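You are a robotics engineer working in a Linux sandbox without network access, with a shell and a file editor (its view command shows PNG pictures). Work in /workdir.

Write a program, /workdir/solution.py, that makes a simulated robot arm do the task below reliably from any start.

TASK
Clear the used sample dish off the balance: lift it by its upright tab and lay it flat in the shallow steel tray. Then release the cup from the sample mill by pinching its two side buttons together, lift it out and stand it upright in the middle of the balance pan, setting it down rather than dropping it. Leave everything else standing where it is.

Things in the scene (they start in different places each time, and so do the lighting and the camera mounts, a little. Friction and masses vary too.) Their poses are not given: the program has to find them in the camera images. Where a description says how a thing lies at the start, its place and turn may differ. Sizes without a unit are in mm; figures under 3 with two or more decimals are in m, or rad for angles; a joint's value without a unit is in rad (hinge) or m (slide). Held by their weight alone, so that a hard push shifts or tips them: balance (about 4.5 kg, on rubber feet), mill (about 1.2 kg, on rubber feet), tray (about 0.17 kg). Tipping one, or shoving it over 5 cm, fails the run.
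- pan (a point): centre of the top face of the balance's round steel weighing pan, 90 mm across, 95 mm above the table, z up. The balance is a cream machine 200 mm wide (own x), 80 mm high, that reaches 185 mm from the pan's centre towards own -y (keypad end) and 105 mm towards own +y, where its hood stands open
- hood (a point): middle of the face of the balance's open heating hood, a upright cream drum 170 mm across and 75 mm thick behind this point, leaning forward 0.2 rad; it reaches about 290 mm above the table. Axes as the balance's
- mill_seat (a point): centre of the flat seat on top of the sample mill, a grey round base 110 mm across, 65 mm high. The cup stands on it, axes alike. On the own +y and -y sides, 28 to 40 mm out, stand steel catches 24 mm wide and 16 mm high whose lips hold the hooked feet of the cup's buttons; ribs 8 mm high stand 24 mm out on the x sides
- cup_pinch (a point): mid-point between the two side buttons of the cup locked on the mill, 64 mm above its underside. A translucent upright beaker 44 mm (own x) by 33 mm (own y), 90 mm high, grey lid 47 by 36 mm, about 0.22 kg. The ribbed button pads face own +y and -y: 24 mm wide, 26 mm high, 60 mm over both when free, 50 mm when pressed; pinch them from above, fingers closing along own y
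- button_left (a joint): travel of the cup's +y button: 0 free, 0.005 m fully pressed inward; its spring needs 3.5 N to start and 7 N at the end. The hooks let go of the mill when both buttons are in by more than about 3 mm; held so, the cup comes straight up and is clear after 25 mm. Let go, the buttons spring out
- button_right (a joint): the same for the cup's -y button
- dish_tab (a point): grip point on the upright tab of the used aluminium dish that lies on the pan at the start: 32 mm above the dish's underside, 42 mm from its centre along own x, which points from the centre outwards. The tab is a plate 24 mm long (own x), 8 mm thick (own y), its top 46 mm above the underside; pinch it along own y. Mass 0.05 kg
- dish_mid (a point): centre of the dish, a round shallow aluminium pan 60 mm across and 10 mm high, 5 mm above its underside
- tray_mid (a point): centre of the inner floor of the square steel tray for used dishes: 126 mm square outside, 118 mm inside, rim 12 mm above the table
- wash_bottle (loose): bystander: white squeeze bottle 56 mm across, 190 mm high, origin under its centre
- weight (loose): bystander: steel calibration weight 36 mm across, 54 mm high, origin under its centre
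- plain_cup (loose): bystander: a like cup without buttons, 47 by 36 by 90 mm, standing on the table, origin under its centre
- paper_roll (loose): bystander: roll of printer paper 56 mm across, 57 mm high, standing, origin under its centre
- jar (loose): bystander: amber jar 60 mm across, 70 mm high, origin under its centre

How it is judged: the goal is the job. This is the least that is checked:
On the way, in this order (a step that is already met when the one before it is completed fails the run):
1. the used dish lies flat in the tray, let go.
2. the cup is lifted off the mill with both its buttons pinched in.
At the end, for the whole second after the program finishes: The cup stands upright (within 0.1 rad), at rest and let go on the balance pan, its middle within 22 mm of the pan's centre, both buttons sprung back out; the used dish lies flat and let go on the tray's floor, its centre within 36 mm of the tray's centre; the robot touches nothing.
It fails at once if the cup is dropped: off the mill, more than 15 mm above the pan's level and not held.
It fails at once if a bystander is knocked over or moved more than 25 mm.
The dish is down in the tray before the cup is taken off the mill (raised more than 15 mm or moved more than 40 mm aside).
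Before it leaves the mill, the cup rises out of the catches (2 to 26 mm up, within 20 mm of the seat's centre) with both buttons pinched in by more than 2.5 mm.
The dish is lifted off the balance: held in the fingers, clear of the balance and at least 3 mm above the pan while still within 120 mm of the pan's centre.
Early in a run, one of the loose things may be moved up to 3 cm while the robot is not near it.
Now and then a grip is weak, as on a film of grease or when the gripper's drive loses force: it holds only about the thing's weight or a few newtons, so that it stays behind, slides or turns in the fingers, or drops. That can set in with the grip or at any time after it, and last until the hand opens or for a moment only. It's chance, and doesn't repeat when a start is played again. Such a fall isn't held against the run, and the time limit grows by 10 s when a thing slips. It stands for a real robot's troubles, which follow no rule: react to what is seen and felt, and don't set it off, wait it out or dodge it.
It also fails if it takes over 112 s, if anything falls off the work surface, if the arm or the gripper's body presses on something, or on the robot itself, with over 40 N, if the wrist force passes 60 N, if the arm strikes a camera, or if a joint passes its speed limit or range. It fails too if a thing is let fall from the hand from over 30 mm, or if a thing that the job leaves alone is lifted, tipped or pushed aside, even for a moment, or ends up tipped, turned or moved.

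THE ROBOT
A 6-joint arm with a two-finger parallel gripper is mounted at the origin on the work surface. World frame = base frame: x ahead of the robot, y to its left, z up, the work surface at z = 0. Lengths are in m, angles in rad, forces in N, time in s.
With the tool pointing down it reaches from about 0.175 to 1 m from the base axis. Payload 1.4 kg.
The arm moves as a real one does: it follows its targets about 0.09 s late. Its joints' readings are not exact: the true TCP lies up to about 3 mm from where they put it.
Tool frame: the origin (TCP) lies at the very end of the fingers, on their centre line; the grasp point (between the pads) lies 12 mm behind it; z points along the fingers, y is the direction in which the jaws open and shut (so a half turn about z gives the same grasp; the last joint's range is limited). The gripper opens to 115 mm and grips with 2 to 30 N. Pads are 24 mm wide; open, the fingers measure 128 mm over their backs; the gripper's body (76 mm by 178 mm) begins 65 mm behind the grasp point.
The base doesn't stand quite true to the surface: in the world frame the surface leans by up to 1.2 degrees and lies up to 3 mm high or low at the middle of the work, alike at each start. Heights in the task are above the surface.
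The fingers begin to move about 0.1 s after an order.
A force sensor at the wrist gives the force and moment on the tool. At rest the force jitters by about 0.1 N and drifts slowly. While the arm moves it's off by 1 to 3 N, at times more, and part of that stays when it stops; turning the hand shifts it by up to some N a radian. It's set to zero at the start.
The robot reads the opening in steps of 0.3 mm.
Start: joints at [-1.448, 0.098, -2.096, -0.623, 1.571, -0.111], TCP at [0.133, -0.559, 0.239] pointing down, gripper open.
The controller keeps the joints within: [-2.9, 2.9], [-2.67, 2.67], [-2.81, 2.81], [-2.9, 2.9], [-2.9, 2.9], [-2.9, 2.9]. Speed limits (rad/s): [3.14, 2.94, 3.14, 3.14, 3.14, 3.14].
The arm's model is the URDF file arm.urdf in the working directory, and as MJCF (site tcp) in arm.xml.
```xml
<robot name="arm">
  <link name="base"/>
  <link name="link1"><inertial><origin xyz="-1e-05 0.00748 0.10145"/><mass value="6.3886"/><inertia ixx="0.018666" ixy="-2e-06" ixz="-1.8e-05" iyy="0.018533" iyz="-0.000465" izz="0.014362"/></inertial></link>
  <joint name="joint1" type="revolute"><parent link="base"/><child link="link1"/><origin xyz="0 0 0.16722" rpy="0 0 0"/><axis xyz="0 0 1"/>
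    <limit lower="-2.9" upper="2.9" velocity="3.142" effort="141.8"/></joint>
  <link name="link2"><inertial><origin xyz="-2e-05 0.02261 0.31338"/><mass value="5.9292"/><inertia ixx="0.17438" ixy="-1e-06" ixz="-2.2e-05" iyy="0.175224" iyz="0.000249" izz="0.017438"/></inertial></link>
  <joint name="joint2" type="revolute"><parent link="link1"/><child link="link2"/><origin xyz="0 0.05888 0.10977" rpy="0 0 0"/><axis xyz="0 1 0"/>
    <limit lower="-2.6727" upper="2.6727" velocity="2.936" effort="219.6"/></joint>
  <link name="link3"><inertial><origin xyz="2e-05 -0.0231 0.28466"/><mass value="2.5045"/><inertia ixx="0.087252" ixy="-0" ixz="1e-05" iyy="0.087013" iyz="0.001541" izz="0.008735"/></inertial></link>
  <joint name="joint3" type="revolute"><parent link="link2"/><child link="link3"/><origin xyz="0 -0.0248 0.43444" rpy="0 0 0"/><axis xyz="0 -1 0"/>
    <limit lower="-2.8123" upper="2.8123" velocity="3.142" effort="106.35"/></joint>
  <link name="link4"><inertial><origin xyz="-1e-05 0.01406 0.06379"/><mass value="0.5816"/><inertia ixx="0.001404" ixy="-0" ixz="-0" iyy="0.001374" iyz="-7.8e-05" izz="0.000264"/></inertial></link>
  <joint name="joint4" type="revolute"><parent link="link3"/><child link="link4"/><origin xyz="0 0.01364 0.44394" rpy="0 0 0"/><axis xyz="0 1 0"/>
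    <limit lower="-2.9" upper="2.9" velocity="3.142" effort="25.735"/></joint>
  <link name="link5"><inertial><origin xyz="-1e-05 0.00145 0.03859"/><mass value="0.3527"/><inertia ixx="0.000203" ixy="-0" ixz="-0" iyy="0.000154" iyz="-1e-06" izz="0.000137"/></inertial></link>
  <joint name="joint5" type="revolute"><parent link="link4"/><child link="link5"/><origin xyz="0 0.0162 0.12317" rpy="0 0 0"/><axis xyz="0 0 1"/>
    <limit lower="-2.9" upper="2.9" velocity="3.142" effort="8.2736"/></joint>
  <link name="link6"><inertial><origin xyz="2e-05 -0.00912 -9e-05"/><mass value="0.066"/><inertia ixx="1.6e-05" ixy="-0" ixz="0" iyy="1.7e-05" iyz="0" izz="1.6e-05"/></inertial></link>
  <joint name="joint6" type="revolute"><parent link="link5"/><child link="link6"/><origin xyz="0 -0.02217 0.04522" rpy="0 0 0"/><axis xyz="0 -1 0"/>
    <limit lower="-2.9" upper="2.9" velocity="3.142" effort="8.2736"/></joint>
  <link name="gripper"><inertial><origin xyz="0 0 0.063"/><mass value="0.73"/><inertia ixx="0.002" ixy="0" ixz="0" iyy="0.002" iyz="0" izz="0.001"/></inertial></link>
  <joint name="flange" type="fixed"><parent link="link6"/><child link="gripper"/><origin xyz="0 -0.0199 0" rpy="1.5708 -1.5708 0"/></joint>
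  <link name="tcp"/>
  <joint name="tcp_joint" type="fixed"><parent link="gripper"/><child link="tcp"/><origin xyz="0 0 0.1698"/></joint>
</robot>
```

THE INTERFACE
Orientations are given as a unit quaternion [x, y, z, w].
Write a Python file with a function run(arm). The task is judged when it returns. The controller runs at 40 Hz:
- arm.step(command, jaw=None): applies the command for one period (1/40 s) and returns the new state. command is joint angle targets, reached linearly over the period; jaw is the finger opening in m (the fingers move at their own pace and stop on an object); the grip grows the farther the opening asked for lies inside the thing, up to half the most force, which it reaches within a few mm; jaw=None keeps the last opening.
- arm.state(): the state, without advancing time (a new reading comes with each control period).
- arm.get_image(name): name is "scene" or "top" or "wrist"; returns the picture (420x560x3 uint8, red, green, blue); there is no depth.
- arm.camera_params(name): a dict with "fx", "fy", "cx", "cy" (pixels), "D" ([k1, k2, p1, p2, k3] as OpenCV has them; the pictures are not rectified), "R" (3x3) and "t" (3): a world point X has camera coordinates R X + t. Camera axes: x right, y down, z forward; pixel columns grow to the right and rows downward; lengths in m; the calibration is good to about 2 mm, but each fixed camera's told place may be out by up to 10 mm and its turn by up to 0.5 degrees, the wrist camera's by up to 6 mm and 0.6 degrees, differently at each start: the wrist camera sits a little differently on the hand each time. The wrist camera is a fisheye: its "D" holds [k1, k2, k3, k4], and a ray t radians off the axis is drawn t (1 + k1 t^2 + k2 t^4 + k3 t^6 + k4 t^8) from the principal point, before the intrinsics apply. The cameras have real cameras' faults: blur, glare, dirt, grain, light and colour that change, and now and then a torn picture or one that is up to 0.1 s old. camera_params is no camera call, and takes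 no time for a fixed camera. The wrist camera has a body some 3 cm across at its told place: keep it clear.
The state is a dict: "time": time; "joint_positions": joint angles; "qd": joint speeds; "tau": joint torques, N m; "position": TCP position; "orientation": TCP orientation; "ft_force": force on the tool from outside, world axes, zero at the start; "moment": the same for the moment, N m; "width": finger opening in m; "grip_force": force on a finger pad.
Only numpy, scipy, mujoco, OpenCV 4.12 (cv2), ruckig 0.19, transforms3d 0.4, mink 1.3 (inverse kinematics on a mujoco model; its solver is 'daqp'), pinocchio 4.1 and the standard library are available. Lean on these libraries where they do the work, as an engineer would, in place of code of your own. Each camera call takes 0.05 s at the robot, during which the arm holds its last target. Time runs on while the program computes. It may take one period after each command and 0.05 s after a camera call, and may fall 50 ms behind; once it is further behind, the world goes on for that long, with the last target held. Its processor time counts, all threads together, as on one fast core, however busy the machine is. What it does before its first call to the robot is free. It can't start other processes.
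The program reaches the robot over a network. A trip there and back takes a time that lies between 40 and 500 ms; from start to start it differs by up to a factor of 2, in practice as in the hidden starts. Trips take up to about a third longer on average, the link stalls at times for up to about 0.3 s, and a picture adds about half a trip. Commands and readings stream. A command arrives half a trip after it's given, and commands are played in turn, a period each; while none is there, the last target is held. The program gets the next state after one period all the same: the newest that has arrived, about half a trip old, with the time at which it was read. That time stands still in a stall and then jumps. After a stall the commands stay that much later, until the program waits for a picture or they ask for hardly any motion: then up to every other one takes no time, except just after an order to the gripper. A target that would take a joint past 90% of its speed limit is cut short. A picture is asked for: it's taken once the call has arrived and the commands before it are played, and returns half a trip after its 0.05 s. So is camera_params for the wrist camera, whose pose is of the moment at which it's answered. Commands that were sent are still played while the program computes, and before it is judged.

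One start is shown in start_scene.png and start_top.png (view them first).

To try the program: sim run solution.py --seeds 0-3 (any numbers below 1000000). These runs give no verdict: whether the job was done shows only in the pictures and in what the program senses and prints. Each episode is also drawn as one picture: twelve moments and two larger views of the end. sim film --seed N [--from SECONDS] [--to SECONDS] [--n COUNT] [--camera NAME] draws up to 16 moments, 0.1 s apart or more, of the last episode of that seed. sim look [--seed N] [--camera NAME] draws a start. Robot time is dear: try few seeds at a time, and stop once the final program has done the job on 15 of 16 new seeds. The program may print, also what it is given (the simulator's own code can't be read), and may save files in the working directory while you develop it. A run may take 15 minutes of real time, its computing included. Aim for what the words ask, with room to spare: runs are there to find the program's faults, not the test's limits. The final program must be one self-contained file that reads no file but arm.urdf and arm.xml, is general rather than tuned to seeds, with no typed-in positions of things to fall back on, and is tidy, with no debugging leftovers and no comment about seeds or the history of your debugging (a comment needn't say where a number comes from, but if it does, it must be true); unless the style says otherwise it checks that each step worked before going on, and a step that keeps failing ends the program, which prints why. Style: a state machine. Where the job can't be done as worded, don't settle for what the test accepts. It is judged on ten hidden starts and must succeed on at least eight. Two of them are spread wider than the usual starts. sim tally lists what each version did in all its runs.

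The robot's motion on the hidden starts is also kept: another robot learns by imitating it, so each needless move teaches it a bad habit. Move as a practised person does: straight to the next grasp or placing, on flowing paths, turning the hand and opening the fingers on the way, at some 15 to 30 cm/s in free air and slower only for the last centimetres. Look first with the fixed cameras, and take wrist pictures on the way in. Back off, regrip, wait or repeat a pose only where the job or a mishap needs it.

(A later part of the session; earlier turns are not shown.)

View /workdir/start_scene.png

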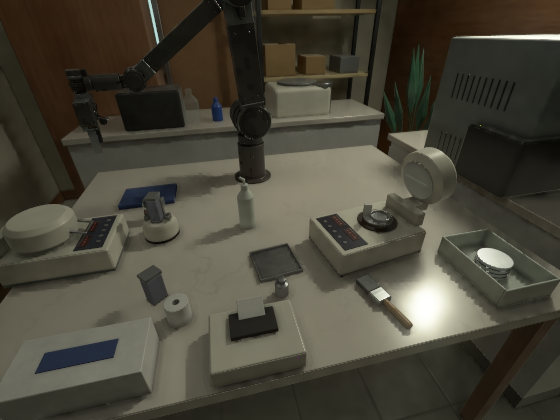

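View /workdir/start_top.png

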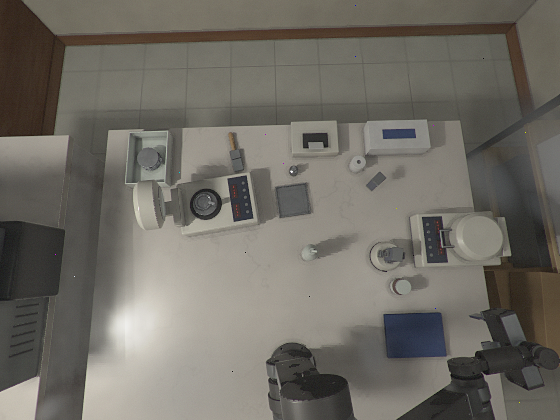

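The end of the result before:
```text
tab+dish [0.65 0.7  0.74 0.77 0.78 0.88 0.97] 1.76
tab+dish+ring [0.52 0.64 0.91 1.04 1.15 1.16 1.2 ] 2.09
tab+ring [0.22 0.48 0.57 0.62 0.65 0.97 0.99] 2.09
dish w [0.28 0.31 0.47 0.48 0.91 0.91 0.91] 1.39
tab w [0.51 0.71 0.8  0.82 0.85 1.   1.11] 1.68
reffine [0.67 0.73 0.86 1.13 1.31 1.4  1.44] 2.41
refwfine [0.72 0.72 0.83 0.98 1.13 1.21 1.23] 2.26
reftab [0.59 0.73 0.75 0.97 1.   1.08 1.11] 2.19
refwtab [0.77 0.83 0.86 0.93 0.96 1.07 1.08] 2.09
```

```bash
cd /workdir/dev; python - <<'E'
s=open('part1.py').read()
a=s.index("def best_yaw");b=s.index("def merged")
s=s[:a]+'''def best_yaw(shape, views, places, yaws):
    """The turn of a thing whose place in each view is known to a few mm."""
    rough = sum(score_grid(shape, view, place, 0.004, 0.002, yaws, 0)[0].max(axis=(1, 2))
                for view, place in zip(views, places))
    summits = np.flatnonzero((rough >= np.roll(rough, 1)) & (rough >= np.roll(rough, -1)))

    def fine(yaw):
        return sum(refine(shape, Pose.upright(place, yaw), [view], [0.003, 0.003, 0, 0, 0, 0.04],
                          (1.5, 1.5)).score for view, place in zip(views, places))

    return max(yaws[summits[np.argsort(rough[summits])[-4:]]], key=fine)


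'''+s[b:]
open('part1.py','w').write(s)
E
cat part1.py part2.py part3.py > ../solution.py
cat > t8.py <<'E'
from fv import *
import solution as S,time
sets=[]
for s in range(24):
    d=load(s)
    for k in(0,1): sets.append((s,[mk(d[n][k],d[n+'_p']) for n in('top','scene')]))
res={}
def bshape(sp,foot=1,top=.5,nz=False,cone=1):
    s = Shape(sp)
    s.drum((28, 28), (0, 120), top=top, crease=0,foot=foot)
    s.drum((28, 11), (120, 146), top=0, foot=0,side=cone)
    return s.drum((11, 11), (146, 165), foot=0,crease=0,side=cone,top=cone)
for s,V in sets:
    taken=[];off=[];F={}
    for name in('balance','tray','mill','plain cup'):
        sh,yaws,rad,_=LOOKED_FOR[name];fs=find_on_table(sh,V,yaws,taken=taken);taken.append((fs[0].pose.p,rad));off.append(fs[1].pose.p-fs[0].pose.p);F[name]=fs
        if name=='balance':taken += [(fs[0].pose.to_world([0, y, 0]), rad) for y in (-0.1, 0.12)]
    o=np.mean(off[:3],0);V[1].camera=Pose(V[1].camera.p-o,V[1].camera.R)
    line=f'{s}'
    for nm,sh,tile,bl in(('base',bottle_shape(10),.34,0),('tile',bshape(8),.17,0),('block',bshape(8),.17,1),('cone',bshape(6,1,.5,cone=1.5),.17,1)):
        t=time.time()
        G=[score_grid(sh,v,WORK_CENTRE,WORK_HALF,.006,[0],1,tile) for v in V];grid=G[0][1]
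        J=G[0][0]+cv2.dilate(G[1][0][0],np.ones((3,3)))[None]
        for p,r in taken: J[:,np.linalg.norm((grid-p)[...,:2],axis=2)<r]=-1
        pk=peaks(J,grid,[0],6,.03);R=[]
        for v,i in zip(V,(0,1)): v.blockers=[(mill_shape(12),Pose(F['mill'][i].pose.p-o*i,F['mill'][i].pose.R))]*bl
        for g in pk:
            a=refine(sh,g.pose,V[:1],[.005,.005,0,0,0,0],(2,1.5));near,=peaks(*score_grid(sh,V[1],a.pose.p,.009,.003,[0],0),[0],1,0);b=refine(sh,near.pose,V[1:],[.005,.005,0,0,0,0],(2,1.5));R.append((a.score+b.score,a.pose.p))
        for v in V:v.blockers=[]
        ok=lambda p:.35<p[0]<.52 and -.17<p[1]<-.02
        m=max([x for x,p in R if ok(p)]+[0])-max([x for x,p in R if not ok(p)]+[0]);m0=max([g.score for g in pk if ok(g.pose.p)]+[0])-max([g.score for g in pk if not ok(g.pose.p)]+[0])
        res.setdefault(nm,[]).append(m);res.setdefault(nm+'0',[]).append(m0);res.setdefault(nm+'sum',[]).append(m0+m);line+=f' {nm} {m:.2f} {m0:.2f} {(max(R,key=lambda r:r[0])[1][:2]*1e3).round()} {time.time()-t:.2f}'
    if min(m,m0)<.2: print(line)
for n,r in res.items(): print(n,np.sort(r)[:7].round(2),np.median(r).round(2))
E
python t8.py
```

```text
1 base 0.09 0.07 [409. -66.] 0.13 tile 0.04 0.03 [420. -65.] 0.10 block 0.04 0.03 [420. -65.] 0.10 cone 0.06 0.10 [412. -63.] 0.12
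1 base 0.10 0.04 [409. -66.] 0.13 tile 0.04 0.03 [409. -66.] 0.12 block 0.04 0.03 [409. -66.] 0.13 cone 0.10 0.08 [412. -63.] 0.15
13 base 0.21 -0.05 [ 423. -112.] 0.09 tile -0.00 -0.06 [ 289. -407.] 0.07 block 0.31 -0.06 [ 437. -103.] 0.08 cone 0.37 -0.07 [ 436. -103.] 0.10
13 base 0.19 -0.06 [ 425. -112.] 0.15 tile 0.00 -0.08 [ 437. -104.] 0.12 block 0.33 -0.08 [ 437. -104.] 0.13 cone 0.35 -0.06 [ 437. -104.] 0.10
16 base 0.24 0.20 [ 394. -115.] 0.16 tile 0.34 0.16 [ 390. -113.] 0.13 block 0.34 0.16 [ 390. -113.] 0.13 cone 0.41 0.20 [ 390. -112.] 0.15
16 base 0.34 0.18 [ 394. -115.] 0.14 tile 0.13 0.16 [ 388. -125.] 0.12 block 0.13 0.16 [ 388. -125.] 0.13 cone 0.33 0.18 [ 400. -123.] 0.13
23 base 0.06 0.05 [ 402. -114.] 0.15 tile 0.06 0.07 [ 403. -110.] 0.12 block 0.10 0.07 [ 403. -110.] 0.08 cone 0.15 0.10 [ 403. -110.] 0.08
23 base 0.01 0.02 [ 403. -114.] 0.09 tile 0.10 0.05 [ 403. -110.] 0.07 block 0.10 0.05 [ 403. -110.] 0.07 cone 0.16 0.08 [ 403. -109.] 0.09
base [0.01 0.06 0.07 0.09 0.1  0.13 0.13] 0.38
base0 [-0.06 -0.05  0.02  0.04  0.05  0.07  0.16] 0.26
basesum [0.03 0.11 0.13 0.14 0.16 0.16 0.27] 0.64
tile [-0.    0.    0.04  0.04  0.06  0.1   0.13] 0.41
tile0 [-0.08 -0.06  0.03  0.03  0.05  0.07  0.15] 0.27
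tilesum [-0.08 -0.06  0.06  0.07  0.13  0.15  0.3 ] 0.74
block [0.04 0.04 0.1  0.1  0.13 0.23 0.24] 0.43
block0 [-0.08 -0.06  0.03  0.03  0.05  0.07  0.15] 0.27
blocksum [0.06 0.07 0.15 0.17 0.25 0.25 0.3 ] 0.74
cone [0.06 0.1  0.15 0.16 0.29 0.32 0.33] 0.45
cone0 [-0.07 -0.06  0.08  0.08  0.1   0.1   0.18] 0.3
conesum [0.16 0.18 0.24 0.25 0.29 0.31 0.5 ] 0.78
```

```bash
cd /workdir/dev; python - <<'E'
s=open('part1.py').read()
def R(a,b):
    global s
    assert a in s,a
    s=s.replace(a,b)
R("TAB_OPENING, CUP_OPENING = 0.040, 0.080","TAB_OPENING, CUP_OPENING = 0.040, 0.076")
R("0.28, 0.10, 0.008 ","0.28, 0.10, 0.005 ")
R('''    def hides(self''','''    def placed(self, pose):
        """The same shape, described in a frame in which it has the given pose."""
        other = Shape(self.spacing)
        turned = (self.rows[:, :12].reshape(-1, 3) @ pose.R.T).reshape(-1, 12)
        other.rows = np.c_[turned[:, :3] + pose.p, turned[:, 3:], self.rows[:, 12:]]
        other.solids = [(n @ pose.R.T, d + n @ pose.R.T @ pose.p) for n, d in self.solids]
        return other

    def hides(self''')
R('''    return Shape(spacing).box(126, 126, (0, 12), shade=DARK, side=0, crease=0)
''','''    s = Shape(spacing).box(126, 126, (0, 12), shade=DARK, side=0, crease=0, solid=False)
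    return s.mark(rectangle(118, 118, 12), EITHER, 0.6) if spacing < 8 else s
''')
a=s.index("def add_cup");b=s.index("@cache\ndef mill_shape")
s=s[:a]+'''def add_cup(s, z, shade, buttons):
    s.box(44, 33, (z, z + 81), shade=shade, top=0, side=0.7, foot=0.3, crease=0.3)
    s.box(47, 36, (z + 81, z + 89), shade=shade, top=1.5)
    for side in (-1, 1) if buttons else ():
        s.box(24, (side * 25, side * 30), (z + 51, z + 77), shade=shade, crease=0.3)
    return s


@cache
def cup_shape(spacing, shade=DARK, buttons=True):
    """Origin under the cup's centre; shade is the cup's against what lies behind it."""
    return add_cup(Shape(spacing), 0, shade, buttons)


'''+s[b:]
R("add_cup(s, 65, True)","add_cup(s, 65, DARK, True)")
R('''    s.drum((28, 12), (120, 148), top=0, foot=0)
    return s.drum((12, 12), (148, 165), foot=0)''','''    s.drum((28, 11), (120, 146), top=0, side=1.5, foot=0)
    return s.drum((11, 11), (146, 165), top=1.5, side=1.5, foot=0, crease=0)''')
R("""def dish_shape(spacing, shade=BRIGHT):""","def dish_shape(spacing, shade=BRIGHT):")
R("s = Shape(spacing).box(126, 126, (0, 12), shade=DARK, side=0, crease=0, solid=False)","s = Shape(spacing).box(126, 126, (0, 12), shade=DARK, side=0, crease=0)")
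a=s.index("def find_on_table");b=s.index("def best_yaw")
s=s[:a]+'''def find_on_table(shape, views, yaws, taken=(), centre=WORK_CENTRE, half=WORK_HALF,
                  disagreement=DISAGREEMENT, count=3, tile=0.34):
    """Finds an upright thing in both fixed cameras, away from the places already taken.

    Returns the candidates, best first, each as one fit per camera: the cameras do not quite agree.
    """
    step = 0.007
    first, grid = score_grid(shape, views[0], centre, half, step, yaws, 1, tile)
    second, _ = score_grid(shape, views[1], centre, half, step, yaws, 1, tile)
    slack = cv2.getStructuringElement(cv2.MORPH_ELLIPSE, (2 * round(disagreement / step) + 1,) * 2)
    joint = first + np.stack([cv2.dilate(m, slack) for m in second])
    for place, radius in taken:
        joint[:, np.linalg.norm((grid - place)[..., :2], axis=2) < radius] = -1
    freedom = [0.005, 0.005, 0, 0, 0, 0.15 * (len(yaws) > 1)]
    found = []
    for guess in peaks(joint, grid, yaws, count, 0.03):
        fit = refine(shape, guess.pose, views[:1], freedom, (2, 1.5))
        yaw = [fit.pose.yaw]
        near, = peaks(*score_grid(shape, views[1], fit.pose.p, disagreement, 0.003, yaw, 1), yaw, 1, 0)
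        found.append([fit, refine(shape, near.pose, views[1:], freedom, (2, 1.5))])
    return sorted(found, key=lambda fits: -merged(fits).score)


def find_fallen(shape_of, rests, view, centre, half, supports, taken):
    """Finds a thing that lies in one of its resting poses on one of the supports.

    supports: (height, test of whether places are on it); shape_of(spacing) gives the shape.
    """
    yaws, guesses = np.arange(0, 2 * np.pi, 0.16), []
    for rest in rests:
        rough = shape_of(7).placed(rest)
        for height, carries in supports:
            scores, grid = score_grid(rough, view, np.r_[centre[:2], height], half, 0.004, yaws, 1, 0.11)
            scores[:, ~carries(grid)] = -1
            for place, radius in taken:
                scores[:, np.linalg.norm((grid - place)[..., :2], axis=2) < radius] = -1
            guesses += [(g, rest) for g in peaks(scores, grid, yaws, 3, 0.012, 0.5) if g.score > 0]
    fits = [Fit(Pose.upright(centre), 0.0)]
    for guess, rest in sorted(guesses, key=lambda pair: -pair[0].score)[:10]:
        fit = refine(shape_of(2.5).placed(rest), guess.pose, [view],
                     [0.005, 0.005, 0.002, 0.02, 0.02, 0.1], (4, 3, 2, 1.5, 1.5))
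        fits.append(Fit(fit.pose @ rest, fit.score))
    return max(fits, key=lambda f: f.score)


def find_in_hand(shape, view, pose, grip, turns, slides):
    """Where a held thing is now, if it may have slid down or turned about the grip point."""
    freedom = [0.002, 0.001, 0.002, 0, 0.05, 0]
    kept = refine(shape, pose, [view], freedom)
    guesses = []
    for turn in turns:
        turned = pose.moved([*grip, 0, turn, 0]).moved([*-grip, 0, 0, 0])
        scores = view.score_shifts(shape, turned, -np.outer(slides, UP), 1)
        guesses.append(Fit(Pose(turned.p - slides[scores.argmax()] * UP, turned.R), scores.max()))
    guesses.sort(key=lambda g: -g.score)
    slipped = max((refine(shape, g.pose, [view], freedom) for g in guesses[:4]), key=lambda f: f.score)
    return slipped if slipped.score > kept.score + 0.1 else kept


'''+s[b:]
open('part1.py','w').write(s)

s=open('part2.py').read()
R('''def tool_pose(hand):''','''def backed_off(hand, distance):
    """The hand pose drawn back along the fingers."""
    return hand - np.r_[distance * tool_pose(hand).R[:, 2], 0, 0]


def tool_pose(hand):''')
R('''def reachable_yaws(yaws, point):
    """The headings, each taken round so that the last joint stays well inside its range."""
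    azimuth = np.arctan2(point[1], point[0]) - 0.064 / np.hypot(*point[:2])
    return [azimuth + turn for turn in wrap(np.asarray(yaws) - azimuth) if abs(turn) < 2.7]
''','''def arm_heading(point):
    """The heading of the arm's plane, which passes 64 mm beside the wrist's point."""
    return np.arctan2(point[1], point[0]) - np.arcsin(0.064 / np.hypot(*point[:2]))


def reachable_yaws(yaws, point):
    """The headings, each taken round so that the last joint stays well inside its range."""
    ahead = arm_heading(point)
    return [ahead + turn for turn in wrap(np.asarray(yaws) - ahead) if abs(turn) < 2.7]
''')
R("left = heading(np.arctan2(wrist[1], wrist[0]) - np.arcsin(0.064 / np.hypot(*wrist[:2])) + np.pi / 2)","left = heading(arm_heading(wrist) + np.pi / 2)")
R('''(-169, -129), 20)])  # camera
''','''(-169, -129), 20)])  # camera
FINGER_POINTS = lattice(24, 90, (-77, 0), 25)
DISH_POINTS = lattice((-30, 54), 60, (-20, 10), 20)     # with room for the dish to sag
CUP_POINTS = lattice(47, 60, (0, 90), 20)
''')
R("[speed], [0.12 + 1.5 * speed], [3.0]","[speed], [0.05 + 1.7 * speed], [10 * speed]")
a=s.index("    def set_down");b=s.index("    def fixed_views")
s=s[:a]+'''    def set_down(self, place, touch_force):
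        """Lowers the load to the hand pose, creeping the last few mm until it is felt to stand.

        Returns False if nothing was felt even well below the pose.
        """
        free = self.force(1)[2]

        def pressed(limit):
            return self.force(2)[2] - free > limit

        if self.move([raised(place, 0.025), raised(place, 0.004)], APPROACH, end_speed=CREEP,
                     stop=lambda: pressed(touch_force + 3)):
            while not pressed(touch_force) and self.hand[2] > place[2] - 0.009:
                self.step(raised(self.hand, -CREEP * PERIOD))
            if not pressed(touch_force) and not self.hold(0.6, lambda: pressed(touch_force)):
                return False
        # The commands run ahead of the readings: take back what was ordered past the touch.
        excess = max(0.0, self.measured_hand()[2] - self.hand[2])
        for _ in range(4):
            self.step(raised(self.hand, excess / 4))
        return True

    def close_gently(self, start, end):
        for self.jaw in np.arange(start, end, -0.05 * PERIOD):
            self.step(self.hand)
        self.jaw = end

'''+s[b:]
a=s.index("    def at_rest");b=s.index("    def follow")
s=s[:a]+s[b:]
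open('part2.py','w').write(s)
E
cat > part3.py <<'E'
# ---------------------------------------------------------------- the job

LOOKED_FOR = {      # shape, turns to try, radius that it takes up, least score
    "balance": (balance_shape(16), yaws_around(0, 0.75, 0.125), 0.11, 0.5),
    "tray": (tray_shape(14), np.arange(0, np.pi / 2, np.pi / 18), 0.075, 0.4),
    "mill": (mill_shape(12), np.arange(0, np.pi, np.pi / 5), 0.07, 0.3),
    "plain cup": (cup_shape(10, buttons=False), np.arange(0, np.pi, np.pi / 6), 0.04, 0.0),
}
DISH_BODY = Shape(100).drum((32, 32), (0, 11)).box((30, 55), 10, (0, 47))
LEVEL = Pose.upright([0, 0, 0])
CUP_RESTS = [LEVEL,                                                 # standing
             LEVEL.moved([-0.045, 0, 0.023, 0, np.pi / 2, 0]),      # lying on a plain side
             LEVEL.moved([0, 0.045, 0.029, np.pi / 2, 0, 0])]       # lying on a button


class Job:
    """The state machine. Each state is a method that returns the next state, or None at the end."""
    TRIES = 5

    def __init__(self, arm):
        self.robot = Robot(arm)
        self.things = {}        # name -> pose
        self.sightings = {}     # name -> fits in the fixed cameras
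        self.bottles = []       # every place where the bottle may stand
        self.fallen = set()     # names of the things that have slipped from the fingers
        self.grasp = None       # hand pose of the grasp that is under way
        self.held = None        # pose of the held thing in the tool frame
        self.hold_width = None  # finger opening while the thing is held
        self.lost_at = None     # where the hand was when it lost the thing
        self.leave = []         # hand poses by which to leave the present place
        self.misses = 0         # pictures in a row that did not show what was looked for

    def run(self):
        state, entered = self.survey, Counter()
        while state:
            entered[state.__name__] += 1
            if entered[state.__name__] > self.TRIES:
                raise Failure(f"step '{state.__name__}' did not work in {self.TRIES} tries")
            print(f"{self.robot.state['time']:5.1f} s  {state.__name__}")
            state = state()

    @staticmethod
    def mishap(reason, state):
        print(f"         {reason}")
        return state

    # ---- moving among the things

    def obstacles(self, with_cup=True):
        mill = self.things["mill"]
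        found = balance_obstacles(self.things["balance"])
        found += [Obstacle(Pose.upright(place), (0.034,), 0.19) for place in self.bottles]
        found += [Obstacle(self.things["plain cup"], (0.03,), 0.09), Obstacle(mill, (0.057,), 0.081)]
        return found + [Obstacle(mill, (0.034,), 0.155)] * with_cup

    def off_hood(self, hand, wanted):
        """The hand pose, shifted towards the keypad if it is too near the hood."""
        balance = self.things["balance"]
        lack = wanted - clearance(hand, balance_obstacles(balance)[-1:])
        return hand - np.r_[max(0.0, lack) * balance.R[:, 1], 0, 0]

    def travel(self, arrive, obstacles, load=None, **options):
        """Arches over to the run of hand poses; with a load, returns False if that gets lost."""
        robot = self.robot
        points = FINGER_POINTS
        if load is not None:
            points, options["stop"] = np.vstack([points, self.held.to_world(load)]), self.has_lost
        path = arch([robot.hand, *self.leave], arrive, obstacles, points)
        self.leave = []
        return robot.follow(path, TRAVEL, **options)

    def viewpoint(self, hover):
        """The hover pose, or after a miss one beside it, out of that glare or dirt."""
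        return hover + np.r_[self.misses * (0.006 * UP - 0.015 * heading(hover[3])), 0, 0]

    def seen(self, fit, least):
        self.misses = 0 if fit.score >= least else self.misses + 1
        return not self.misses

    def descend_to_grasp(self, straight):
        """Goes in to the grasp, the last stretch along the fingers; False if the hand is blocked."""
        robot = self.robot
        free = robot.force(1)
        corners = [backed_off(self.grasp, d) for d in (straight + 0.015, straight - 0.015, 0)]
        if robot.move(corners, APPROACH, stop=lambda: np.linalg.norm(robot.force(2) - free) > 7):
            self.leave = [backed_off(self.grasp, straight), backed_off(self.grasp, straight + 0.02)]
            return True
        self.leave = [backed_off(robot.hand, 0.03)]
        return False

    def has_lost(self):
        if self.robot.width > self.hold_width - 0.004:
            return False
        self.lost_at = self.robot.measured_hand()[:3]
        return True

    # ---- looking

    def survey(self):
        views = self.robot.fixed_views()
        if not self.robot.calibrate_wrist():
            return self.mishap("the wrist camera does not see the finger pads", self.survey)
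        self.sightings = {}
        for name, (shape, yaws, _, least) in LOOKED_FOR.items():
            fits = find_on_table(shape, views, yaws, self.taken())[0]
            dbg(name, merged(fits))
            if merged(fits).score < least:
                return self.mishap(f"the {name} is not to be seen", self.survey)
            self.sightings[name], self.things[name] = fits, merged(fits).pose
        places = [fit.pose.p for fit in self.sightings["mill"]]
        yaw = best_yaw(mill_shape(5), views, places, np.arange(0, np.pi, 0.1))
        self.things["mill"] = Pose.upright(self.things["mill"].p, yaw)
        places = [fit.pose.p + PAN_HEIGHT * UP for fit in self.sightings["balance"]]
        yaw = best_yaw(dish_shape(2.5), views, places, np.arange(0, 2 * np.pi, 0.1))
        self.things["dish"] = Pose.upright(np.mean(places, axis=0), yaw)
        self.bottles = self.find_bottle(views)
        dbg('mill0', Fit(self.things['mill'], 0)); dbg('dish0', Fit(self.things['dish'], 0))
        return self.reach_dish

    def taken(self):
        """Discs, as the top camera has them, in which nothing else can stand."""
        discs = [(fits[0].pose.p, LOOKED_FOR[name][2]) for name, fits in self.sightings.items()]
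        if "balance" in self.sightings:
            discs += [(self.sightings["balance"][0].pose.to_world([0, y, 0]), 0.11) for y in (-0.1, 0.12)]
        return discs

    def find_bottle(self, views):
        """The white bottle is faint, so every place that fits nearly best is kept."""
        apart = np.mean([scene.pose.p - top.pose.p for top, scene in self.sightings.values()], axis=0)
        views[1].camera = Pose(views[1].camera.p - apart, views[1].camera.R)
        for view, fit, shift in zip(views, self.sightings["mill"], (0, apart)):
            view.blockers.append((mill_shape(12), Pose.upright(fit.pose.p - shift, self.things["mill"].yaw)))
        found = [merged(fits) for fits in find_on_table(
            bottle_shape(6), views, [0.0], self.taken(), disagreement=0.009, count=6, tile=0.17)]
        for f in found[:2]: dbg('bottle', f)
        return [fit.pose.p + apart / 2 for fit in found if fit.score > found[0].score - 0.07]

    def look_around(self):
        """Follows the things that may have been shifted since the survey."""
        views = self.robot.fixed_views()
        offset = self.things["balance"].p - merged(self.sightings["balance"]).pose.p
        for name in ("tray", "mill", "plain cup"):
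            before, yaw = self.sightings[name], self.things[name].yaw
            now, = find_on_table(LOOKED_FOR[name][0], views, yaws_around(yaw, 0.3, 0.15),
                                 centre=before[0].pose.p, half=0.042, count=1)
            dbg('re ' + name, merged(now))
            if merged(now).score > 0.75 * merged(before).score:
                self.sightings[name] = now
            self.things[name] = Pose.upright(merged(self.sightings[name]).pose.p + offset, yaw)
        places = self.find_bottle(views)
        places += [old for old in self.bottles
                   if min(np.linalg.norm(old - new) for new in places) > 0.045]
        self.bottles = [place + offset for place in places]

    def find_balance(self, view):
        balance = self.things["balance"]
        fit = find_near(balance_shape(5), view, balance.p, 0.045, yaws_around(balance.yaw, 0.2, 0.05),
                        step=0.003, count=2)
        dbg('w balance', fit, view, balance_shape(5))
        return fit

    def find_dropped(self, name, view, centre, half):
        """Looks for the dish or the cup on the table, the balance and the mill."""
        balance, mill = self.things["balance"], self.things["mill"]

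        def on_balance(places):
            return np.all(np.abs(balance.to_own(places)[..., :2] - [0, -0.04]) < [0.1, 0.145], axis=-1)

        def near(pose, radius):
            return lambda places: np.linalg.norm((places - pose.p)[..., :2], axis=-1) < radius

        supports = [((balance.p[2] + self.things["tray"].p[2]) / 2, lambda places: ~on_balance(places)),
                    (balance.p[2] + 0.082, on_balance), (balance.p[2] + PAN_HEIGHT, near(balance, 0.045))]
        taken = [(self.things["plain cup"].p, 0.025)]
        if name == "dish":
            shape_of, rests = partial(dish_shape, shade=EITHER), [LEVEL]
        else:
            shape_of, rests = partial(cup_shape, shade=EITHER), CUP_RESTS
            supports += [(mill.p[2] + SEAT_HEIGHT + lift, near(mill, 0.02)) for lift in (0, 0.012)]
        supports = [(height, test) for height, test in supports
                    if test(centre + np.mgrid[-5:6, -5:6, :1].reshape(3, -1).T * half / 5).any()]
        fit = find_fallen(shape_of, rests, view, centre, half, supports, taken)
        dbg('fallen ' + name, fit, view, shape_of(2.5)); dbg('tilt', fit.pose.R[2])
        return fit

    def search_below(self, name, obstacles):
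        """Rises over the place where the thing was lost and looks for it."""
        robot = self.robot
        self.fallen.add(name)
        yaw = robot.hand[3]
        point = np.r_[self.lost_at[:2], 0.24] - (0.04 + 0.05 * self.misses) * heading(yaw)
        yaw = arm_heading(point) + np.clip(yaw - arm_heading(point), -2.6, 2.6)
        robot.jaw = CUP_OPENING
        self.travel([self.off_hood(hand_at(point, yaw), 0.04)], obstacles)
        fit = self.find_dropped(name, robot.wrist_view(), self.lost_at, 0.12 + 0.04 * self.misses)
        self.things[name] = fit.pose
        return self.seen(fit, 0.45)

    # ---- the dish

    def tab_grasp(self):
        """The grasp on the tab, leaning over the dish as far as it takes to keep off the hood."""
        dish, obstacles = self.things["dish"], self.obstacles()
        point = dish.to_world(TAB_GRIP)
        options = [(2 * lean + 3 * (side < 0), hand_at(point, yaw, side * lean))
                   for side, turn in ((1, np.pi), (-1, 0))
                   for yaw in reachable_yaws([dish.yaw + turn], point)
                   for lean in np.arange(0.12, 0.5, 0.06)]
        return roomiest(options, lambda hand: min(
            clearance(h, obstacles) for h in (hand, backed_off(hand, 0.03))), 0.022)

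    def reach_dish(self):
        robot, planned = self.robot, self.tab_grasp()
        hover = self.off_hood(self.viewpoint(backed_off(raised(planned, 0.015), 0.055)), 0.05)
        level = raised(hover, max(0.0, robot.hand[2] - hover[2]))
        robot.jaw = TAB_OPENING
        self.travel([level, hover], self.obstacles())
        view = robot.wrist_view()
        if "dish" in self.fallen:
            fit = self.find_dropped("dish", view, self.things["dish"].p, 0.025)
        else:
            fit = self.find_balance(view)
            if fit.score >= 0.5:
                self.things["balance"] = fit.pose
                fit = find_near(dish_shape(2.5), view, fit.pose.p + PAN_HEIGHT * UP, 0.024,
                                np.arange(0, 2 * np.pi, 0.08), depth=0.0005)
                dbg('w dish', fit, view, dish_shape(2.5))
        if not self.seen(fit, 0.4):
            return self.mishap("the dish is not to be seen from close by", self.reach_dish)
        self.things["dish"] = fit.pose
        self.grasp = self.tab_grasp()
        dbg('grasp', self.grasp, clearance(self.grasp, self.obstacles()))
        if abs(self.grasp[3] - planned[3]) > 0.5:
            return self.mishap("the tab points another way than it seemed", self.reach_dish)
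        return self.grip_dish

    def grip_dish(self):
        robot = self.robot
        if not self.descend_to_grasp(0.03):
            return self.mishap("the hand met something on the way to the tab", self.reach_dish)
        robot.jaw, self.hold_width = 0.0, 0.008
        if "dish" not in self.fallen:
            robot.hold(PERIOD)
            self.look_around()
        if not robot.hold(1.5, lambda: robot.width < 0.011 and robot.state["grip_force"] > 8) or self.has_lost():
            robot.jaw = TAB_OPENING
            robot.hold(0.3)
            return self.mishap("the fingers have no firm hold of the tab", self.reach_dish)
        self.held = robot.tool.inverse() @ self.things["dish"]
        return self.carry_dish

    def hand_over_tray(self, yaw):
        """The hand pose that lays the dish in the tray, its tab well clear of the rim."""
        dish = tool_pose(hand_at(np.zeros(3), yaw, self.grasp[4])) @ self.held
        target = self.things["tray"].p + TRAY_FLOOR * UP - 0.01 * heading(dish.yaw)
        return hand_at(target - dish.p, yaw, self.grasp[4])

    def tray_place(self, effort_per_rad):
        """How to turn the hand over the tray: little, but clear of what stands around it."""
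        now, obstacles = self.robot.hand[3], self.obstacles()
        options = [(effort_per_rad * abs(yaw - now) + 0.2 * abs(wrap(yaw - self.things["mill"].yaw, np.pi)),
                    self.hand_over_tray(yaw))
                   for yaw in reachable_yaws(now + np.arange(0, 2 * np.pi, 0.13), self.things["tray"].p)]
        place = roomiest(options, lambda hand: min(
            clearance(raised(hand, h), obstacles) for h in (0, 0.04)), 0.035)
        dbg('place', place, clearance(place, obstacles))
        return place

    def carry_dish(self):
        hover = self.viewpoint(raised(self.tray_place(0.6), 0.06))
        arrive = [hover] if self.misses else [raised(hover, 0.05), hover]
        if not self.travel(arrive, self.obstacles(), DISH_POINTS):
            return self.mishap("the dish slipped from the fingers", self.search_dish)
        return self.lay_dish

    def lay_dish(self):
        robot, tray = self.robot, self.things["tray"]
        view = robot.wrist_view()
        if self.has_lost():
            return self.mishap("the dish slipped from the fingers", self.search_dish)
        dish = find_in_hand(dish_shape(2.5, EITHER), view, robot.tool @ self.held, TAB_GRIP,
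                            np.arange(-1.3, 0.1, 0.05), np.arange(0, 0.018, 0.002))
        dbg('held', dish, view, dish_shape(2.5, EITHER)); dbg('heldrel', (robot.tool @ self.held).to_own(dish.pose.p), dish.pose.tilt)
        view.blockers.append((DISH_BODY, dish.pose))
        fit = find_near(tray_shape(4), view, tray.p, 0.045, yaws_around(tray.yaw, 0.3, 0.05), step=0.003)
        dbg('w tray', fit, view, tray_shape(4))
        if not self.seen(fit, 0.35):
            return self.mishap("the tray is not to be seen from close by", self.carry_dish)
        self.things["tray"] = fit.pose
        place = self.hand_over_tray(robot.hand[3])
        planned = tool_pose(place) @ self.held
        if dish.pose.tilt > 0.15:
            print("         the dish has turned in the fingers")
            self.roll_flat(planned, dish.pose)
        else:
            slid = (robot.tool @ self.held).p[2] - dish.pose.p[2]
            if not robot.set_down(raised(place, max(0.0, slid)), 1.2):
                print("         the tray's floor was not felt")
            dbg('touch', robot.hand[2] - place[2])
        self.things["dish"] = planned
        robot.jaw = TAB_OPENING
        return self.check_dish

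    def roll_flat(self, flat, hanging):
        """Stands a sagging dish on its far rim, eases the grip and lets it down about that rim."""
        robot = self.robot
        grip, rim = hanging.to_own(robot.measured_hand()[:3]), np.array([-0.028, 0.0, 0.0])
        path = np.array([hand_at(flat.moved([*rim, 0, -tilt, 0]).to_world(grip - rim), *robot.hand[3:])
                         for tilt in np.linspace(hanging.tilt, 0, 20)])
        robot.move([raised(path[0], 0.015), path[0]], APPROACH)
        robot.jaw = 0.0072
        robot.follow(path, 0.05)

    def lies_in_tray(self, dish):
        centre, tab_end = self.things["tray"].to_own(dish.to_world([[0, 0, 0], [0.054, 0, 0]]))
        return (np.hypot(*centre[:2]) < 0.028 and abs(centre[2] - TRAY_FLOOR) < 0.008
                and np.abs(tab_end[:2]).max() < 0.059 and dish.tilt < 0.1)

    def check_dish(self):
        robot, dish = self.robot, self.things["dish"]
        fit = find_near(dish_shape(2.5, EITHER), robot.wrist_view(0.4), dish.p, 0.016,
                        yaws_around(dish.yaw, 0.2, 0.1), depth=0.002)
        dbg('laid', fit); dbg('laidrel', self.things['tray'].to_own(fit.pose.p))
        self.leave = [raised(robot.hand, 0.04), raised(robot.hand, 0.06)]
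        if fit.score < 0.35 or not self.lies_in_tray(fit.pose):
            self.lost_at = dish.p
            return self.mishap("the dish is not seen to lie in the tray", self.search_dish)
        return self.reach_cup

    def search_dish(self):
        if not self.search_below("dish", self.obstacles()):
            return self.mishap("no dish is to be seen right side up", self.search_dish)
        return self.reach_cup if self.lies_in_tray(self.things["dish"]) else self.reach_dish

    # ---- the cup

    def cup_grasp(self):
        """A pinch on the buttons from above or, for a cup that lies, a grasp across it."""
        if "cup" not in self.fallen:
            self.things["cup"] = self.things["mill"].moved([0, 0, SEAT_HEIGHT, 0, 0, 0])
        cup, obstacles, now = self.things["cup"], self.obstacles(with_cup=False), self.robot.hand[3]
        point = cup.to_world(CUP_GRIP)
        self.hold_width = 0.049 if abs(cup.R[2, 1]) < 0.7 else 0.044
        if cup.tilt < 0.7:
            at_pan = self.things["balance"].yaw - np.pi / 2
            options = [(0.5 * abs(yaw - now) + 0.3 * abs(wrap(yaw - at_pan, np.pi)) + 150 * lift,
                        hand_at(point + lift * UP, yaw))
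                       for yaw in reachable_yaws([cup.yaw, cup.yaw + np.pi], point)
                       for lift in (0, 0.003, 0.006)]
        else:
            to_lid = np.arctan2(cup.R[1, 2], cup.R[0, 2])
            options = [(3 * (side > 0) - lean, hand_at(point + 0.004 * UP, yaw, side * lean))
                       for side, turn in ((-1, np.pi), (1, 0))
                       for yaw in reachable_yaws([to_lid + turn], point)
                       for lean in (0.15, 0.3, 0.45)]
        return roomiest(options, lambda hand: clearance(hand, obstacles), 0.015)

    def reach_cup(self):
        robot, planned = self.robot, self.cup_grasp()
        hover = self.off_hood(self.viewpoint(backed_off(planned, 0.07)), 0.03)
        self.travel([hover], self.obstacles(), jaw_on_the_way=CUP_OPENING)
        view = robot.wrist_view()
        if "cup" in self.fallen:
            name, fit = "cup", self.find_dropped("cup", view, self.things["cup"].to_world([0, 0, 0.045]), 0.025)
        else:
            rough = find_near(mill_shape(5), view, self.things["mill"].p, 0.042,
                              np.arange(0, np.pi, 0.12), step=0.003).pose
            name, fit = "mill", find_near(mill_shape(2.5), view, rough.p, 0.003,
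                                          yaws_around(rough.yaw, 0.06, 0.03), step=0.001)
            dbg('w mill', fit, view, mill_shape(2.5))
        if not self.seen(fit, 0.33):
            return self.mishap("the cup is not to be seen from close by", self.reach_cup)
        self.things[name] = fit.pose
        self.grasp = self.cup_grasp()
        dbg('grasp', self.grasp, clearance(self.grasp, self.obstacles(False)))
        if abs(self.grasp[3] - planned[3]) > 0.5 or np.linalg.norm((self.grasp - planned)[:2]) > 0.025:
            return self.mishap("the cup stands otherwise than it seemed", self.reach_cup)
        return self.pinch_cup if self.descend_to_grasp(0.045) else self.mishap(
            "the hand met something on the way to the buttons", self.reach_cup)

    def pinch_cup(self):
        robot = self.robot
        robot.close_gently(0.066, self.hold_width - 0.007)
        free = robot.force(3)
        if not robot.hold(1.5, lambda: robot.width < self.hold_width + 0.002 and robot.state["grip_force"] > 10):
            robot.jaw = CUP_OPENING
            robot.hold(1.5, lambda: robot.width > 0.066)
            return self.mishap("the buttons are not pressed in", self.pinch_cup)
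        for _ in range(4):
            robot.hold(0.075)
            across = robot.tool.R[:, 1]
            push = (robot.force(2) - free) @ across
            dbg('push', push, robot.width)
            if abs(push) < 2.5:
                break
            shift = np.r_[np.sign(push) * 0.8 * MM * across, 0, 0]
            self.leave = [hand + shift for hand in self.leave]
            robot.move([robot.hand + shift], APPROACH)
            robot.hold(0.4)
        self.held = robot.tool.inverse() @ self.things["cup"]
        return self.carry_cup

    def hand_over_pan(self, yaw):
        """The hand pose that stands the cup upright in the middle of the pan."""
        axis = self.held.R[:, 2]
        lean = np.arctan2(-axis[0], -axis[2])
        cup = tool_pose(hand_at(np.zeros(3), yaw, lean)) @ self.held
        return hand_at(self.things["balance"].p + PAN_HEIGHT * UP - cup.p, yaw, lean)

    def carry_cup(self):
        robot, balance = self.robot, self.things["balance"]
        hood = balance_obstacles(balance)[-1:]
        places = [self.hand_over_pan(yaw)
                  for yaw in reachable_yaws(robot.hand[3] + np.arange(0, 2 * np.pi, 0.1), balance.p)]
        # A hand that leans far must lean away from the base, or the wrist would come down too low.
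        options = [(0.5 * abs(hand[3] - robot.hand[3]), hand) for hand in places if abs(hand[4]) < 0.4
                   or np.sign(hand[4]) * np.cos(hand[3] - arm_heading(balance.p)) > 0.75]
        place = roomiest(options, lambda hand: clearance(raised(hand, 0.04), hood), 0.035)
        dbg('place', place, clearance(place, hood))
        if not self.travel([raised(place, 0.04)], self.obstacles(with_cup=False), CUP_POINTS):
            return self.mishap("the cup slipped from the fingers", self.search_cup)
        return self.set_cup

    def set_cup(self):
        robot = self.robot
        view = robot.wrist_view()
        if self.has_lost():
            return self.mishap("the cup slipped from the fingers", self.search_cup)
        shape, expected = cup_shape(2.5, EITHER, False), robot.tool @ self.held
        cup = find_in_hand(shape, view, expected, CUP_GRIP, np.arange(-0.4, 0.41, 0.05), np.arange(0, 0.028, 0.002))
        dbg('held', cup, view, shape); dbg('heldrel', expected.to_own(cup.pose.p), cup.pose.tilt)
        if cup.score > 0.35 and (np.linalg.norm(cup.pose.p - expected.p) > 0.003 or cup.pose.tilt > 0.06):
            print("         the cup has shifted in the fingers")
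            self.held = robot.tool.inverse() @ cup.pose
        view.blockers.append((shape, cup.pose))
        fit = self.find_balance(view)
        if fit.score > 0.6:
            self.things["balance"] = fit.pose
        place = self.hand_over_pan(robot.hand[3])
        if not robot.set_down(place, 1.5):
            print("         the pan was not felt")
        dbg('touch', robot.hand[2] - place[2])
        self.things["cup"] = tool_pose(robot.hand) @ self.held
        robot.jaw = CUP_OPENING
        if not robot.hold(2.0, lambda: robot.width > 0.064):
            raise Failure("the fingers do not open")
        robot.move([backed_off(robot.hand, 0.045), self.off_hood(backed_off(robot.hand, 0.075), 0.04)], 0.2)
        return self.check_cup

    def stands_on_pan(self, cup):
        place = self.things["balance"].to_own(cup.p)
        return np.hypot(*place[:2]) < 0.012 and abs(place[2] - PAN_HEIGHT) < 0.01 and cup.tilt < 0.08

    def check_cup(self):
        cup = self.things["cup"]
        view = self.robot.wrist_view()
        fit = find_near(cup_shape(2.5, EITHER), view, cup.p, 0.02, yaws_around(cup.yaw, 0.2, 0.1), depth=0.002)
        dbg('stood', fit, view, cup_shape(2.5, EITHER)); dbg('rel', self.things['balance'].to_own(fit.pose.p))
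        if fit.score > 0.35 and self.stands_on_pan(fit.pose):
            return None
        self.lost_at = cup.p
        return self.mishap("the cup is not seen to stand on the pan", self.search_cup)

    def search_cup(self):
        if not self.search_below("cup", self.obstacles()):
            return self.mishap("the cup is not to be seen", self.search_cup)
        return None if self.stands_on_pan(self.things["cup"]) else self.reach_cup


def dbg(*a):
    pass


def run(arm):
    try:
        Job(arm).run()
        print("Done: the dish lies in the tray and the cup stands on the pan.")
    except Failure as failure:
        print(f"Stopped: {failure}.")
E
sed -i 's/^from dataclasses import dataclass/from collections import Counter\nfrom dataclasses import dataclass/; s/^from functools import cache/from functools import cache, partial/' part1.py
cat part1.py part2.py part3.py > ../solution.py; sed -i 's/cup_shape(14,False)/cup_shape(14,buttons=False)/' t6.py; python t6.py | cut -c1-330 | tail -8; bash go.sh 0,1,13,23
```

```text
balance [454. 311.] -0.16 0.81 | tray [ 677. -125.] 0.08 0.69 | mill [ 459. -325.] 0.10 0.46 | plain cup [ 624. -319.] 2.41 0.65 | bottle [408. -56.] -0.00 0.67 | bottle [363. -52.] -0.00 0.30 | mill0 [ 459. -325.] 0.20 0.00 | dish0 [454. 311.] 2.10 0.00 | reach_dish 2.03
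balance [586. 251.] -0.17 0.88 | tray [ 643. -222.] -0.01 0.81 | mill [ 444. -360.] 0.05 0.56 | plain cup [ 616. -366.] 0.66 0.63 | bottle [428. -43.] -0.00 0.56 | bottle [ 277. -405.] -0.00 0.35 | mill0 [ 444. -360.] 0.10 0.00 | dish0 [586. 251.] 1.90 0.00 | reach_dish 1.35
balance [477. 118.] 0.01 0.88 | tray [ 598. -194.] 1.48 0.67 | mill [ 366. -340.] 1.23 0.48 | plain cup [ 668. -376.] 2.21 0.77 | bottle [ 384. -137.] -0.00 0.55 | bottle [ 256. -456.] -0.00 0.35 | mill0 [ 366. -340.] 1.10 0.00 | dish0 [477. 118.] 3.10 0.00 | reach_dish 1.21
balance [466. 269.] -0.17 0.91 | tray [ 553. -178.] 0.04 0.84 | mill [ 387. -297.] 1.93 0.48 | plain cup [ 581. -314.] 1.12 0.64 | bottle [410. -96.] -0.00 0.60 | bottle [ 276. -390.] -0.00 0.40 | mill0 [ 387. -297.] 2.20 0.00 | dish0 [466. 269.] 2.80 0.00 | reach_dish 1.18
balance [525. 307.] 0.05 0.91 | tray [ 585. -154.] 1.42 0.58 | mill [ 427. -245.] 0.66 0.53 | plain cup [ 666. -355.] 2.67 0.75 | bottle [ 447. -130.] -0.00 0.60 | bottle [ 486. -181.] -0.00 0.34 | mill0 [ 427. -245.] 0.80 0.00 | dish0 [525. 307.] -3.08 0.00 | reach_dish 1.21
balance [549. 201.] -0.16 0.88 | tray [ 582. -325.] -0.08 0.86 | mill [ 549. -131.] 2.45 0.59 | plain cup [ 642. -216.] 2.71 0.63 | bottle [ 408. -112.] -0.00 0.42 | bottle [793. 139.] -0.00 0.35 | mill0 [ 549. -131.] 2.50 0.00 | dish0 [549. 201.] 1.90 0.00 | reach_dish 1.21
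[ 0.5359  0.2389  0.13   -1.2416  0.18  ] 0.006910085678100586
0.05689859390258789
seed 0: ran (30.71 s, 1.83 s of it while the program computed)
  peaks (forces smoothed over 0.04 s; joint_speed as a share of its limit): {'wrist_N': 8.83, 'joint_speed': 0.51}
  printed:
      0.0 s  survey
           balance [642.7 119.4   0. ] yaw -0.203 sc 0.84
           tray [ 387.3 -288.1    0. ] yaw 1.393 sc 0.55
           mill [ 552.  -242.8    0. ] yaw 0.579 sc 0.55
           plain cup [ 658.8 -354.     0. ] yaw 2.196 sc 0.73
           bottle [409.8 -69.4   0. ] yaw -0.000 sc 0.58
           bottle [ 273.3 -438.8    0. ] yaw -0.000 sc 0.37
           mill0 [ 552.  -242.8    0. ] yaw 0.600 sc 0.00
           dish0 [642.7 119.4  95. ] yaw 1.800 sc 0.00
      1.2 s  reach_dish
           w balance [648.4 116.8  -1.5] yaw -0.189 sc 0.81
           w dish [647.5 114.2  93.4] yaw 1.818 sc 0.76
           grasp [ 0.6377  0.153   0.1284 -1.3232  0.18  ] 0.0257
      6.5 s  grip_dish
           re tray [ 390.7 -305.7    0. ] yaw 1.385 sc 0.53
           re mill [ 551.6 -242.3    0. ] yaw 0.558 sc 0.62
           re plain cup [ 658.5 -354.1    0. ] yaw 2.209 sc 0.77
           bottle [409.5 -69.3   0. ] yaw -0.000 sc 0.58
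           bottle [ 272.3 -439.6    0. ] yaw -0.000 sc 0.37
      9.1 s  carry_dish
           place [ 0.3891 -0.2791  0.0358 -1.3232  0.18  ] 0.0323
     11.9 s  lay_dish
           held [ 399.4 -318.8   60.8] yaw 1.819 sc 0.60
           heldrel [-0.0006 -0.0001 -0.0006] 0.0297
           w tray [ 395.9 -299.6   -2.5] yaw 1.380 sc 0.69
           touch -0.0034
     15.8 s  check_dish
           laid [ 400.1 -310.3   -2.4] yaw 1.826 sc 0.65
           laidrel [-0.0097 -0.0062  0.    ]
     16.5 s  reach_cup
           w mill [ 558.1 -243.    -6.3] yaw 0.545 sc 0.63
           grasp [ 0.5581 -0.243   0.1227 -2.5969  0.    ] 0.0997
     20.9 s  pinch_cup
           push 1.7446 0.0492
     21.6 s  carry_cup
           place [ 0.6487  0.1169  0.158  -2.1969  0.0008] 0.0394
     23.9 s  set_cup
           held [648.7 115.8 132.6] yaw 0.944 sc 0.53
           heldrel [-0.0002 -0.0008 -0.0008] 0.0222
           w balance [649.3 114.6  -1.7] yaw -0.188 sc 0.87
           touch -0.0001
     28.7 s  check_cup
           stood [648.8 114.   95.5] yaw 0.930 sc 0.70
           rel [-0.0004 -0.0007  0.0972]
    Done: the dish lies in the tray and the cup stands on the pan.
    /workdir/data/r1799217592643384583.pkl
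seed 1: ran (30.79 s, 2.14 s of it while the program computed)
  peaks (forces smoothed over 0.04 s; joint_speed as a share of its limit): {'wrist_N': 8.69, 'joint_speed': 0.34}
  printed:
      0.0 s  survey
           balance [615.8 189.7   0. ] yaw 0.178 sc 0.86
           tray [ 440.  -348.8    0. ] yaw 0.011 sc 0.66
           mill [707.8 -76.5   0. ] yaw -0.039 sc 0.50
           plain cup [ 631.7 -301.9    0. ] yaw 0.891 sc 0.62
           bottle [415.6 -65.8   0. ] yaw -0.000 sc 0.44
           bottle [ 281.8 -420.5    0. ] yaw -0.000 sc 0.37
           mill0 [707.8 -76.5   0. ] yaw 2.900 sc 0.00
           dish0 [615.8 189.7  95. ] yaw -2.083 sc 0.00
      1.2 s  reach_dish
           w balance [615.7 179.2  -1.4] yaw 0.190 sc 0.94
           w dish [615.7 175.3  93.6] yaw -2.241 sc 0.71
           grasp [0.5909 0.144  0.1286 0.9008 0.12  ] 0.0348
      7.1 s  grip_dish
           re tray [ 463.9 -357.7    0. ] yaw 0.015 sc 0.77
           re mill [707.3 -76.8   0. ] yaw 2.905 sc 0.51
           re plain cup [ 630.5 -302.6    0. ] yaw 0.841 sc 0.56
           bottle [421.1 -66.    0. ] yaw -0.000 sc 0.43
           bottle [ 284.1 -420.     0. ] yaw -0.000 sc 0.37
      9.8 s  carry_dish
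           place [ 0.4453 -0.3918  0.0358  0.9008  0.12  ] 0.059
     12.7 s  lay_dish
           held [ 469.5 -359.8   60.5] yaw -2.241 sc 0.71
           heldrel [-0.0002 -0.0008 -0.0004] 0.0007
           w tray [ 460.  -369.6   -3.9] yaw 0.026 sc 0.85
           touch -0.0025
     16.4 s  check_dish
           laid [ 466.5 -361.7   -4.1] yaw -2.234 sc 0.74
           laidrel [ 0.0067  0.0077 -0.0002]
     17.2 s  reach_cup
           w mill [706.2 -84.5  -0.5] yaw 2.955 sc 0.45
           grasp [ 0.7062 -0.0845  0.1285 -0.1864  0.    ] 0.1114
     22.1 s  pinch_cup
           push 0.7011 0.0492
     22.9 s  carry_cup
           place [ 0.6158  0.1786  0.1582 -0.8696 -0.0018] 0.0342
     24.9 s  set_cup
           held [615.5 179.5 133.9] yaw 2.272 sc 0.55
           heldrel [ 0.0007 -0.0001 -0.0001] 0.0019
           w balance [617.1 181.8  -2.2] yaw 0.188 sc 0.91
           touch 0.0042
     28.7 s  check_cup
           stood [617.5 180.7  96.7] yaw 2.262 sc 0.63
           rel [ 0.0002 -0.0012  0.0989]
    Done: the dish lies in the tray and the cup stands on the pan.
    /workdir/data/r1799217591247783426.pkl
seed 13: ran (34.46 s, 2.67 s of it while the program computed)
  peaks (forces smoothed over 0.04 s; joint_speed as a share of its limit): {'wrist_N': 16.17, 'joint_speed': 0.33}
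  printed:
      0.0 s  survey
           balance [523.1 265.5   0. ] yaw -0.095 sc 0.89
           tray [ 350.8 -254.     0. ] yaw 0.112 sc 0.72
           mill [ 527.2 -146.9    0. ] yaw 1.870 sc 0.59
           plain cup [ 674.6 -345.2    0. ] yaw 0.093 sc 0.75
           bottle [ 425.9 -113.5    0. ] yaw -0.000 sc 0.54
           bottle [ 288.  -406.4    0. ] yaw -0.000 sc 0.37
           mill0 [ 527.2 -146.9    0. ] yaw 1.900 sc 0.00
           dish0 [523.1 265.5  95. ] yaw 2.500 sc 0.00
      1.6 s  reach_dish
           w balance [520.9 257.6   0.8] yaw -0.089 sc 0.88
           w dish [516.6 261.9  95.8] yaw 2.486 sc 0.71
           grasp [ 0.4848  0.2863  0.1308 -0.6553  0.48  ] 0.0192
      7.7 s  grip_dish
           re tray [ 344.  -280.1    0. ] yaw 0.127 sc 0.69
           re mill [ 526.6 -146.9    0. ] yaw 1.913 sc 0.58
           re plain cup [ 674.3 -345.     0. ] yaw 0.176 sc 0.77
           bottle [ 432.4 -110.2    0. ] yaw -0.000 sc 0.53
           bottle [ 286.8 -407.     0. ] yaw -0.000 sc 0.34
     10.6 s  carry_dish
           place [ 0.3183 -0.2696  0.0381 -0.6553  0.48  ] 0.0612
     14.5 s  lay_dish
           held [ 350.  -293.7   62.4] yaw 2.487 sc 0.57
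           heldrel [ 0.0003 -0.0005 -0.001 ] 0.0457
           w tray [ 340.3 -290.8    1.5] yaw 0.134 sc 0.76
           touch -0.0058
     19.2 s  check_dish
           laid [ 352.6 -304.     3.1] yaw 2.439 sc 0.57
           laidrel [ 0.0105 -0.0147  0.0016]
     20.1 s  reach_cup
           w mill [ 522.2 -153.4   -2.7] yaw 1.932 sc 0.68
           grasp [ 0.5222 -0.1534  0.1323 -1.2098  0.    ] 0.0065
     24.6 s  pinch_cup
           push 0.9536 0.0489
     25.5 s  carry_cup
           place [ 0.5215  0.2575  0.1664 -1.2098 -0.0013] 0.0382
     27.9 s  set_cup
           held [520.8 258.5 136.1] yaw 1.931 sc 0.65
           heldrel [ 0.0013 -0.0004  0.0002] 0.0072
           w balance [521.3 257.    0.1] yaw -0.092 sc 0.92
           touch 0.0022
     32.2 s  check_cup
           stood [520.8 256.5  98.1] yaw 1.934 sc 0.75
           rel [-0.0004 -0.0006  0.098 ]
    Done: the dish lies in the tray and the cup stands on the pan.
    /workdir/data/r1799217601364498540.pkl
seed 23: ran (31.37 s, 2.35 s of it while the program computed)
  peaks (forces smoothed over 0.04 s; joint_speed as a share of its limit): {'wrist_N': 7.73, 'joint_speed': 0.3}
  printed:
      0.0 s  survey
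           balance [548.9 201.    0. ] yaw -0.162 sc 0.88
           tray [ 582.4 -324.6    0. ] yaw -0.080 sc 0.85
           mill [ 548.9 -130.8    0. ] yaw 2.455 sc 0.59
           plain cup [ 642.1 -216.3    0. ] yaw 2.710 sc 0.63
           bottle [ 408.3 -112.4    0. ] yaw -0.000 sc 0.43
           bottle [793.2 139.1   0. ] yaw -0.000 sc 0.35
           mill0 [ 548.9 -130.8    0. ] yaw 2.500 sc 0.00
           dish0 [548.9 201.   95. ] yaw 1.900 sc 0.00
      1.3 s  reach_dish
           w balance [550.4 200.9  -1.1] yaw -0.152 sc 0.84
           w dish [552.7 201.8  93.9] yaw 1.824 sc 0.68
           grasp [ 0.5427  0.2406  0.1289 -1.3178  0.18  ] 0.0239
      7.0 s  grip_dish
           re tray [ 592.9 -346.     0. ] yaw -0.082 sc 0.86
           re mill [ 549.  -130.8    0. ] yaw 2.453 sc 0.62
           re plain cup [ 641.7 -217.3    0. ] yaw 2.851 sc 0.68
           bottle [ 411.  -115.4    0. ] yaw -0.000 sc 0.71
           bottle [ 392.7 -105.6    0. ] yaw -0.000 sc 0.48
      9.7 s  carry_dish
           place [ 0.5883 -0.3168  0.0362 -1.361   0.18  ] 0.035
     13.1 s  lay_dish
           held [ 597.4 -355.6   62.5] yaw 1.781 sc 0.69
           heldrel [ 0.0003 -0.0006  0.0005] 0.0028
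           w tray [ 591.8 -350.1   -1.7] yaw -0.056 sc 0.74
           touch -0.0037
     16.9 s  check_dish
           laid [ 594.8 -361.4   -0.7] yaw 1.767 sc 0.65
           laidrel [ 0.0036 -0.0111  0.001 ]
     17.7 s  reach_cup
           w mill [ 548.8 -130.9   -4. ] yaw 2.461 sc 0.56
           grasp [ 0.5488 -0.1309  0.125  -0.6802  0.    ] 0.0485
     22.0 s  pinch_cup
           push -0.58 0.0492
     22.8 s  carry_cup
           place [ 0.551   0.2006  0.1585 -1.2634 -0.0015] 0.0379
     25.0 s  set_cup
           held [550.6 200.1 133.4] yaw 1.877 sc 0.74
           heldrel [-0.0003 -0.0002 -0.0005] 0.0132
           w balance [550.3 200.6  -1.5] yaw -0.153 sc 0.89
           touch 0.0013
     29.3 s  check_cup
           stood [550.5 200.   94.9] yaw 1.882 sc 0.76
           rel [ 0.0003 -0.0006  0.0963]
    Done: the dish lies in the tray and the cup stands on the pan.
    /workdir/data/r1799217591465937364.pkl
seed 0 drawn, picture: /workdir/pics/film_33_0.png
seed 1 drawn, picture: /workdir/pics/film_33_1.png
seed 13 drawn, picture: /workdir/pics/film_33_13.png
seed 23 drawn, picture: /workdir/pics/film_33_23.png
4 run
```

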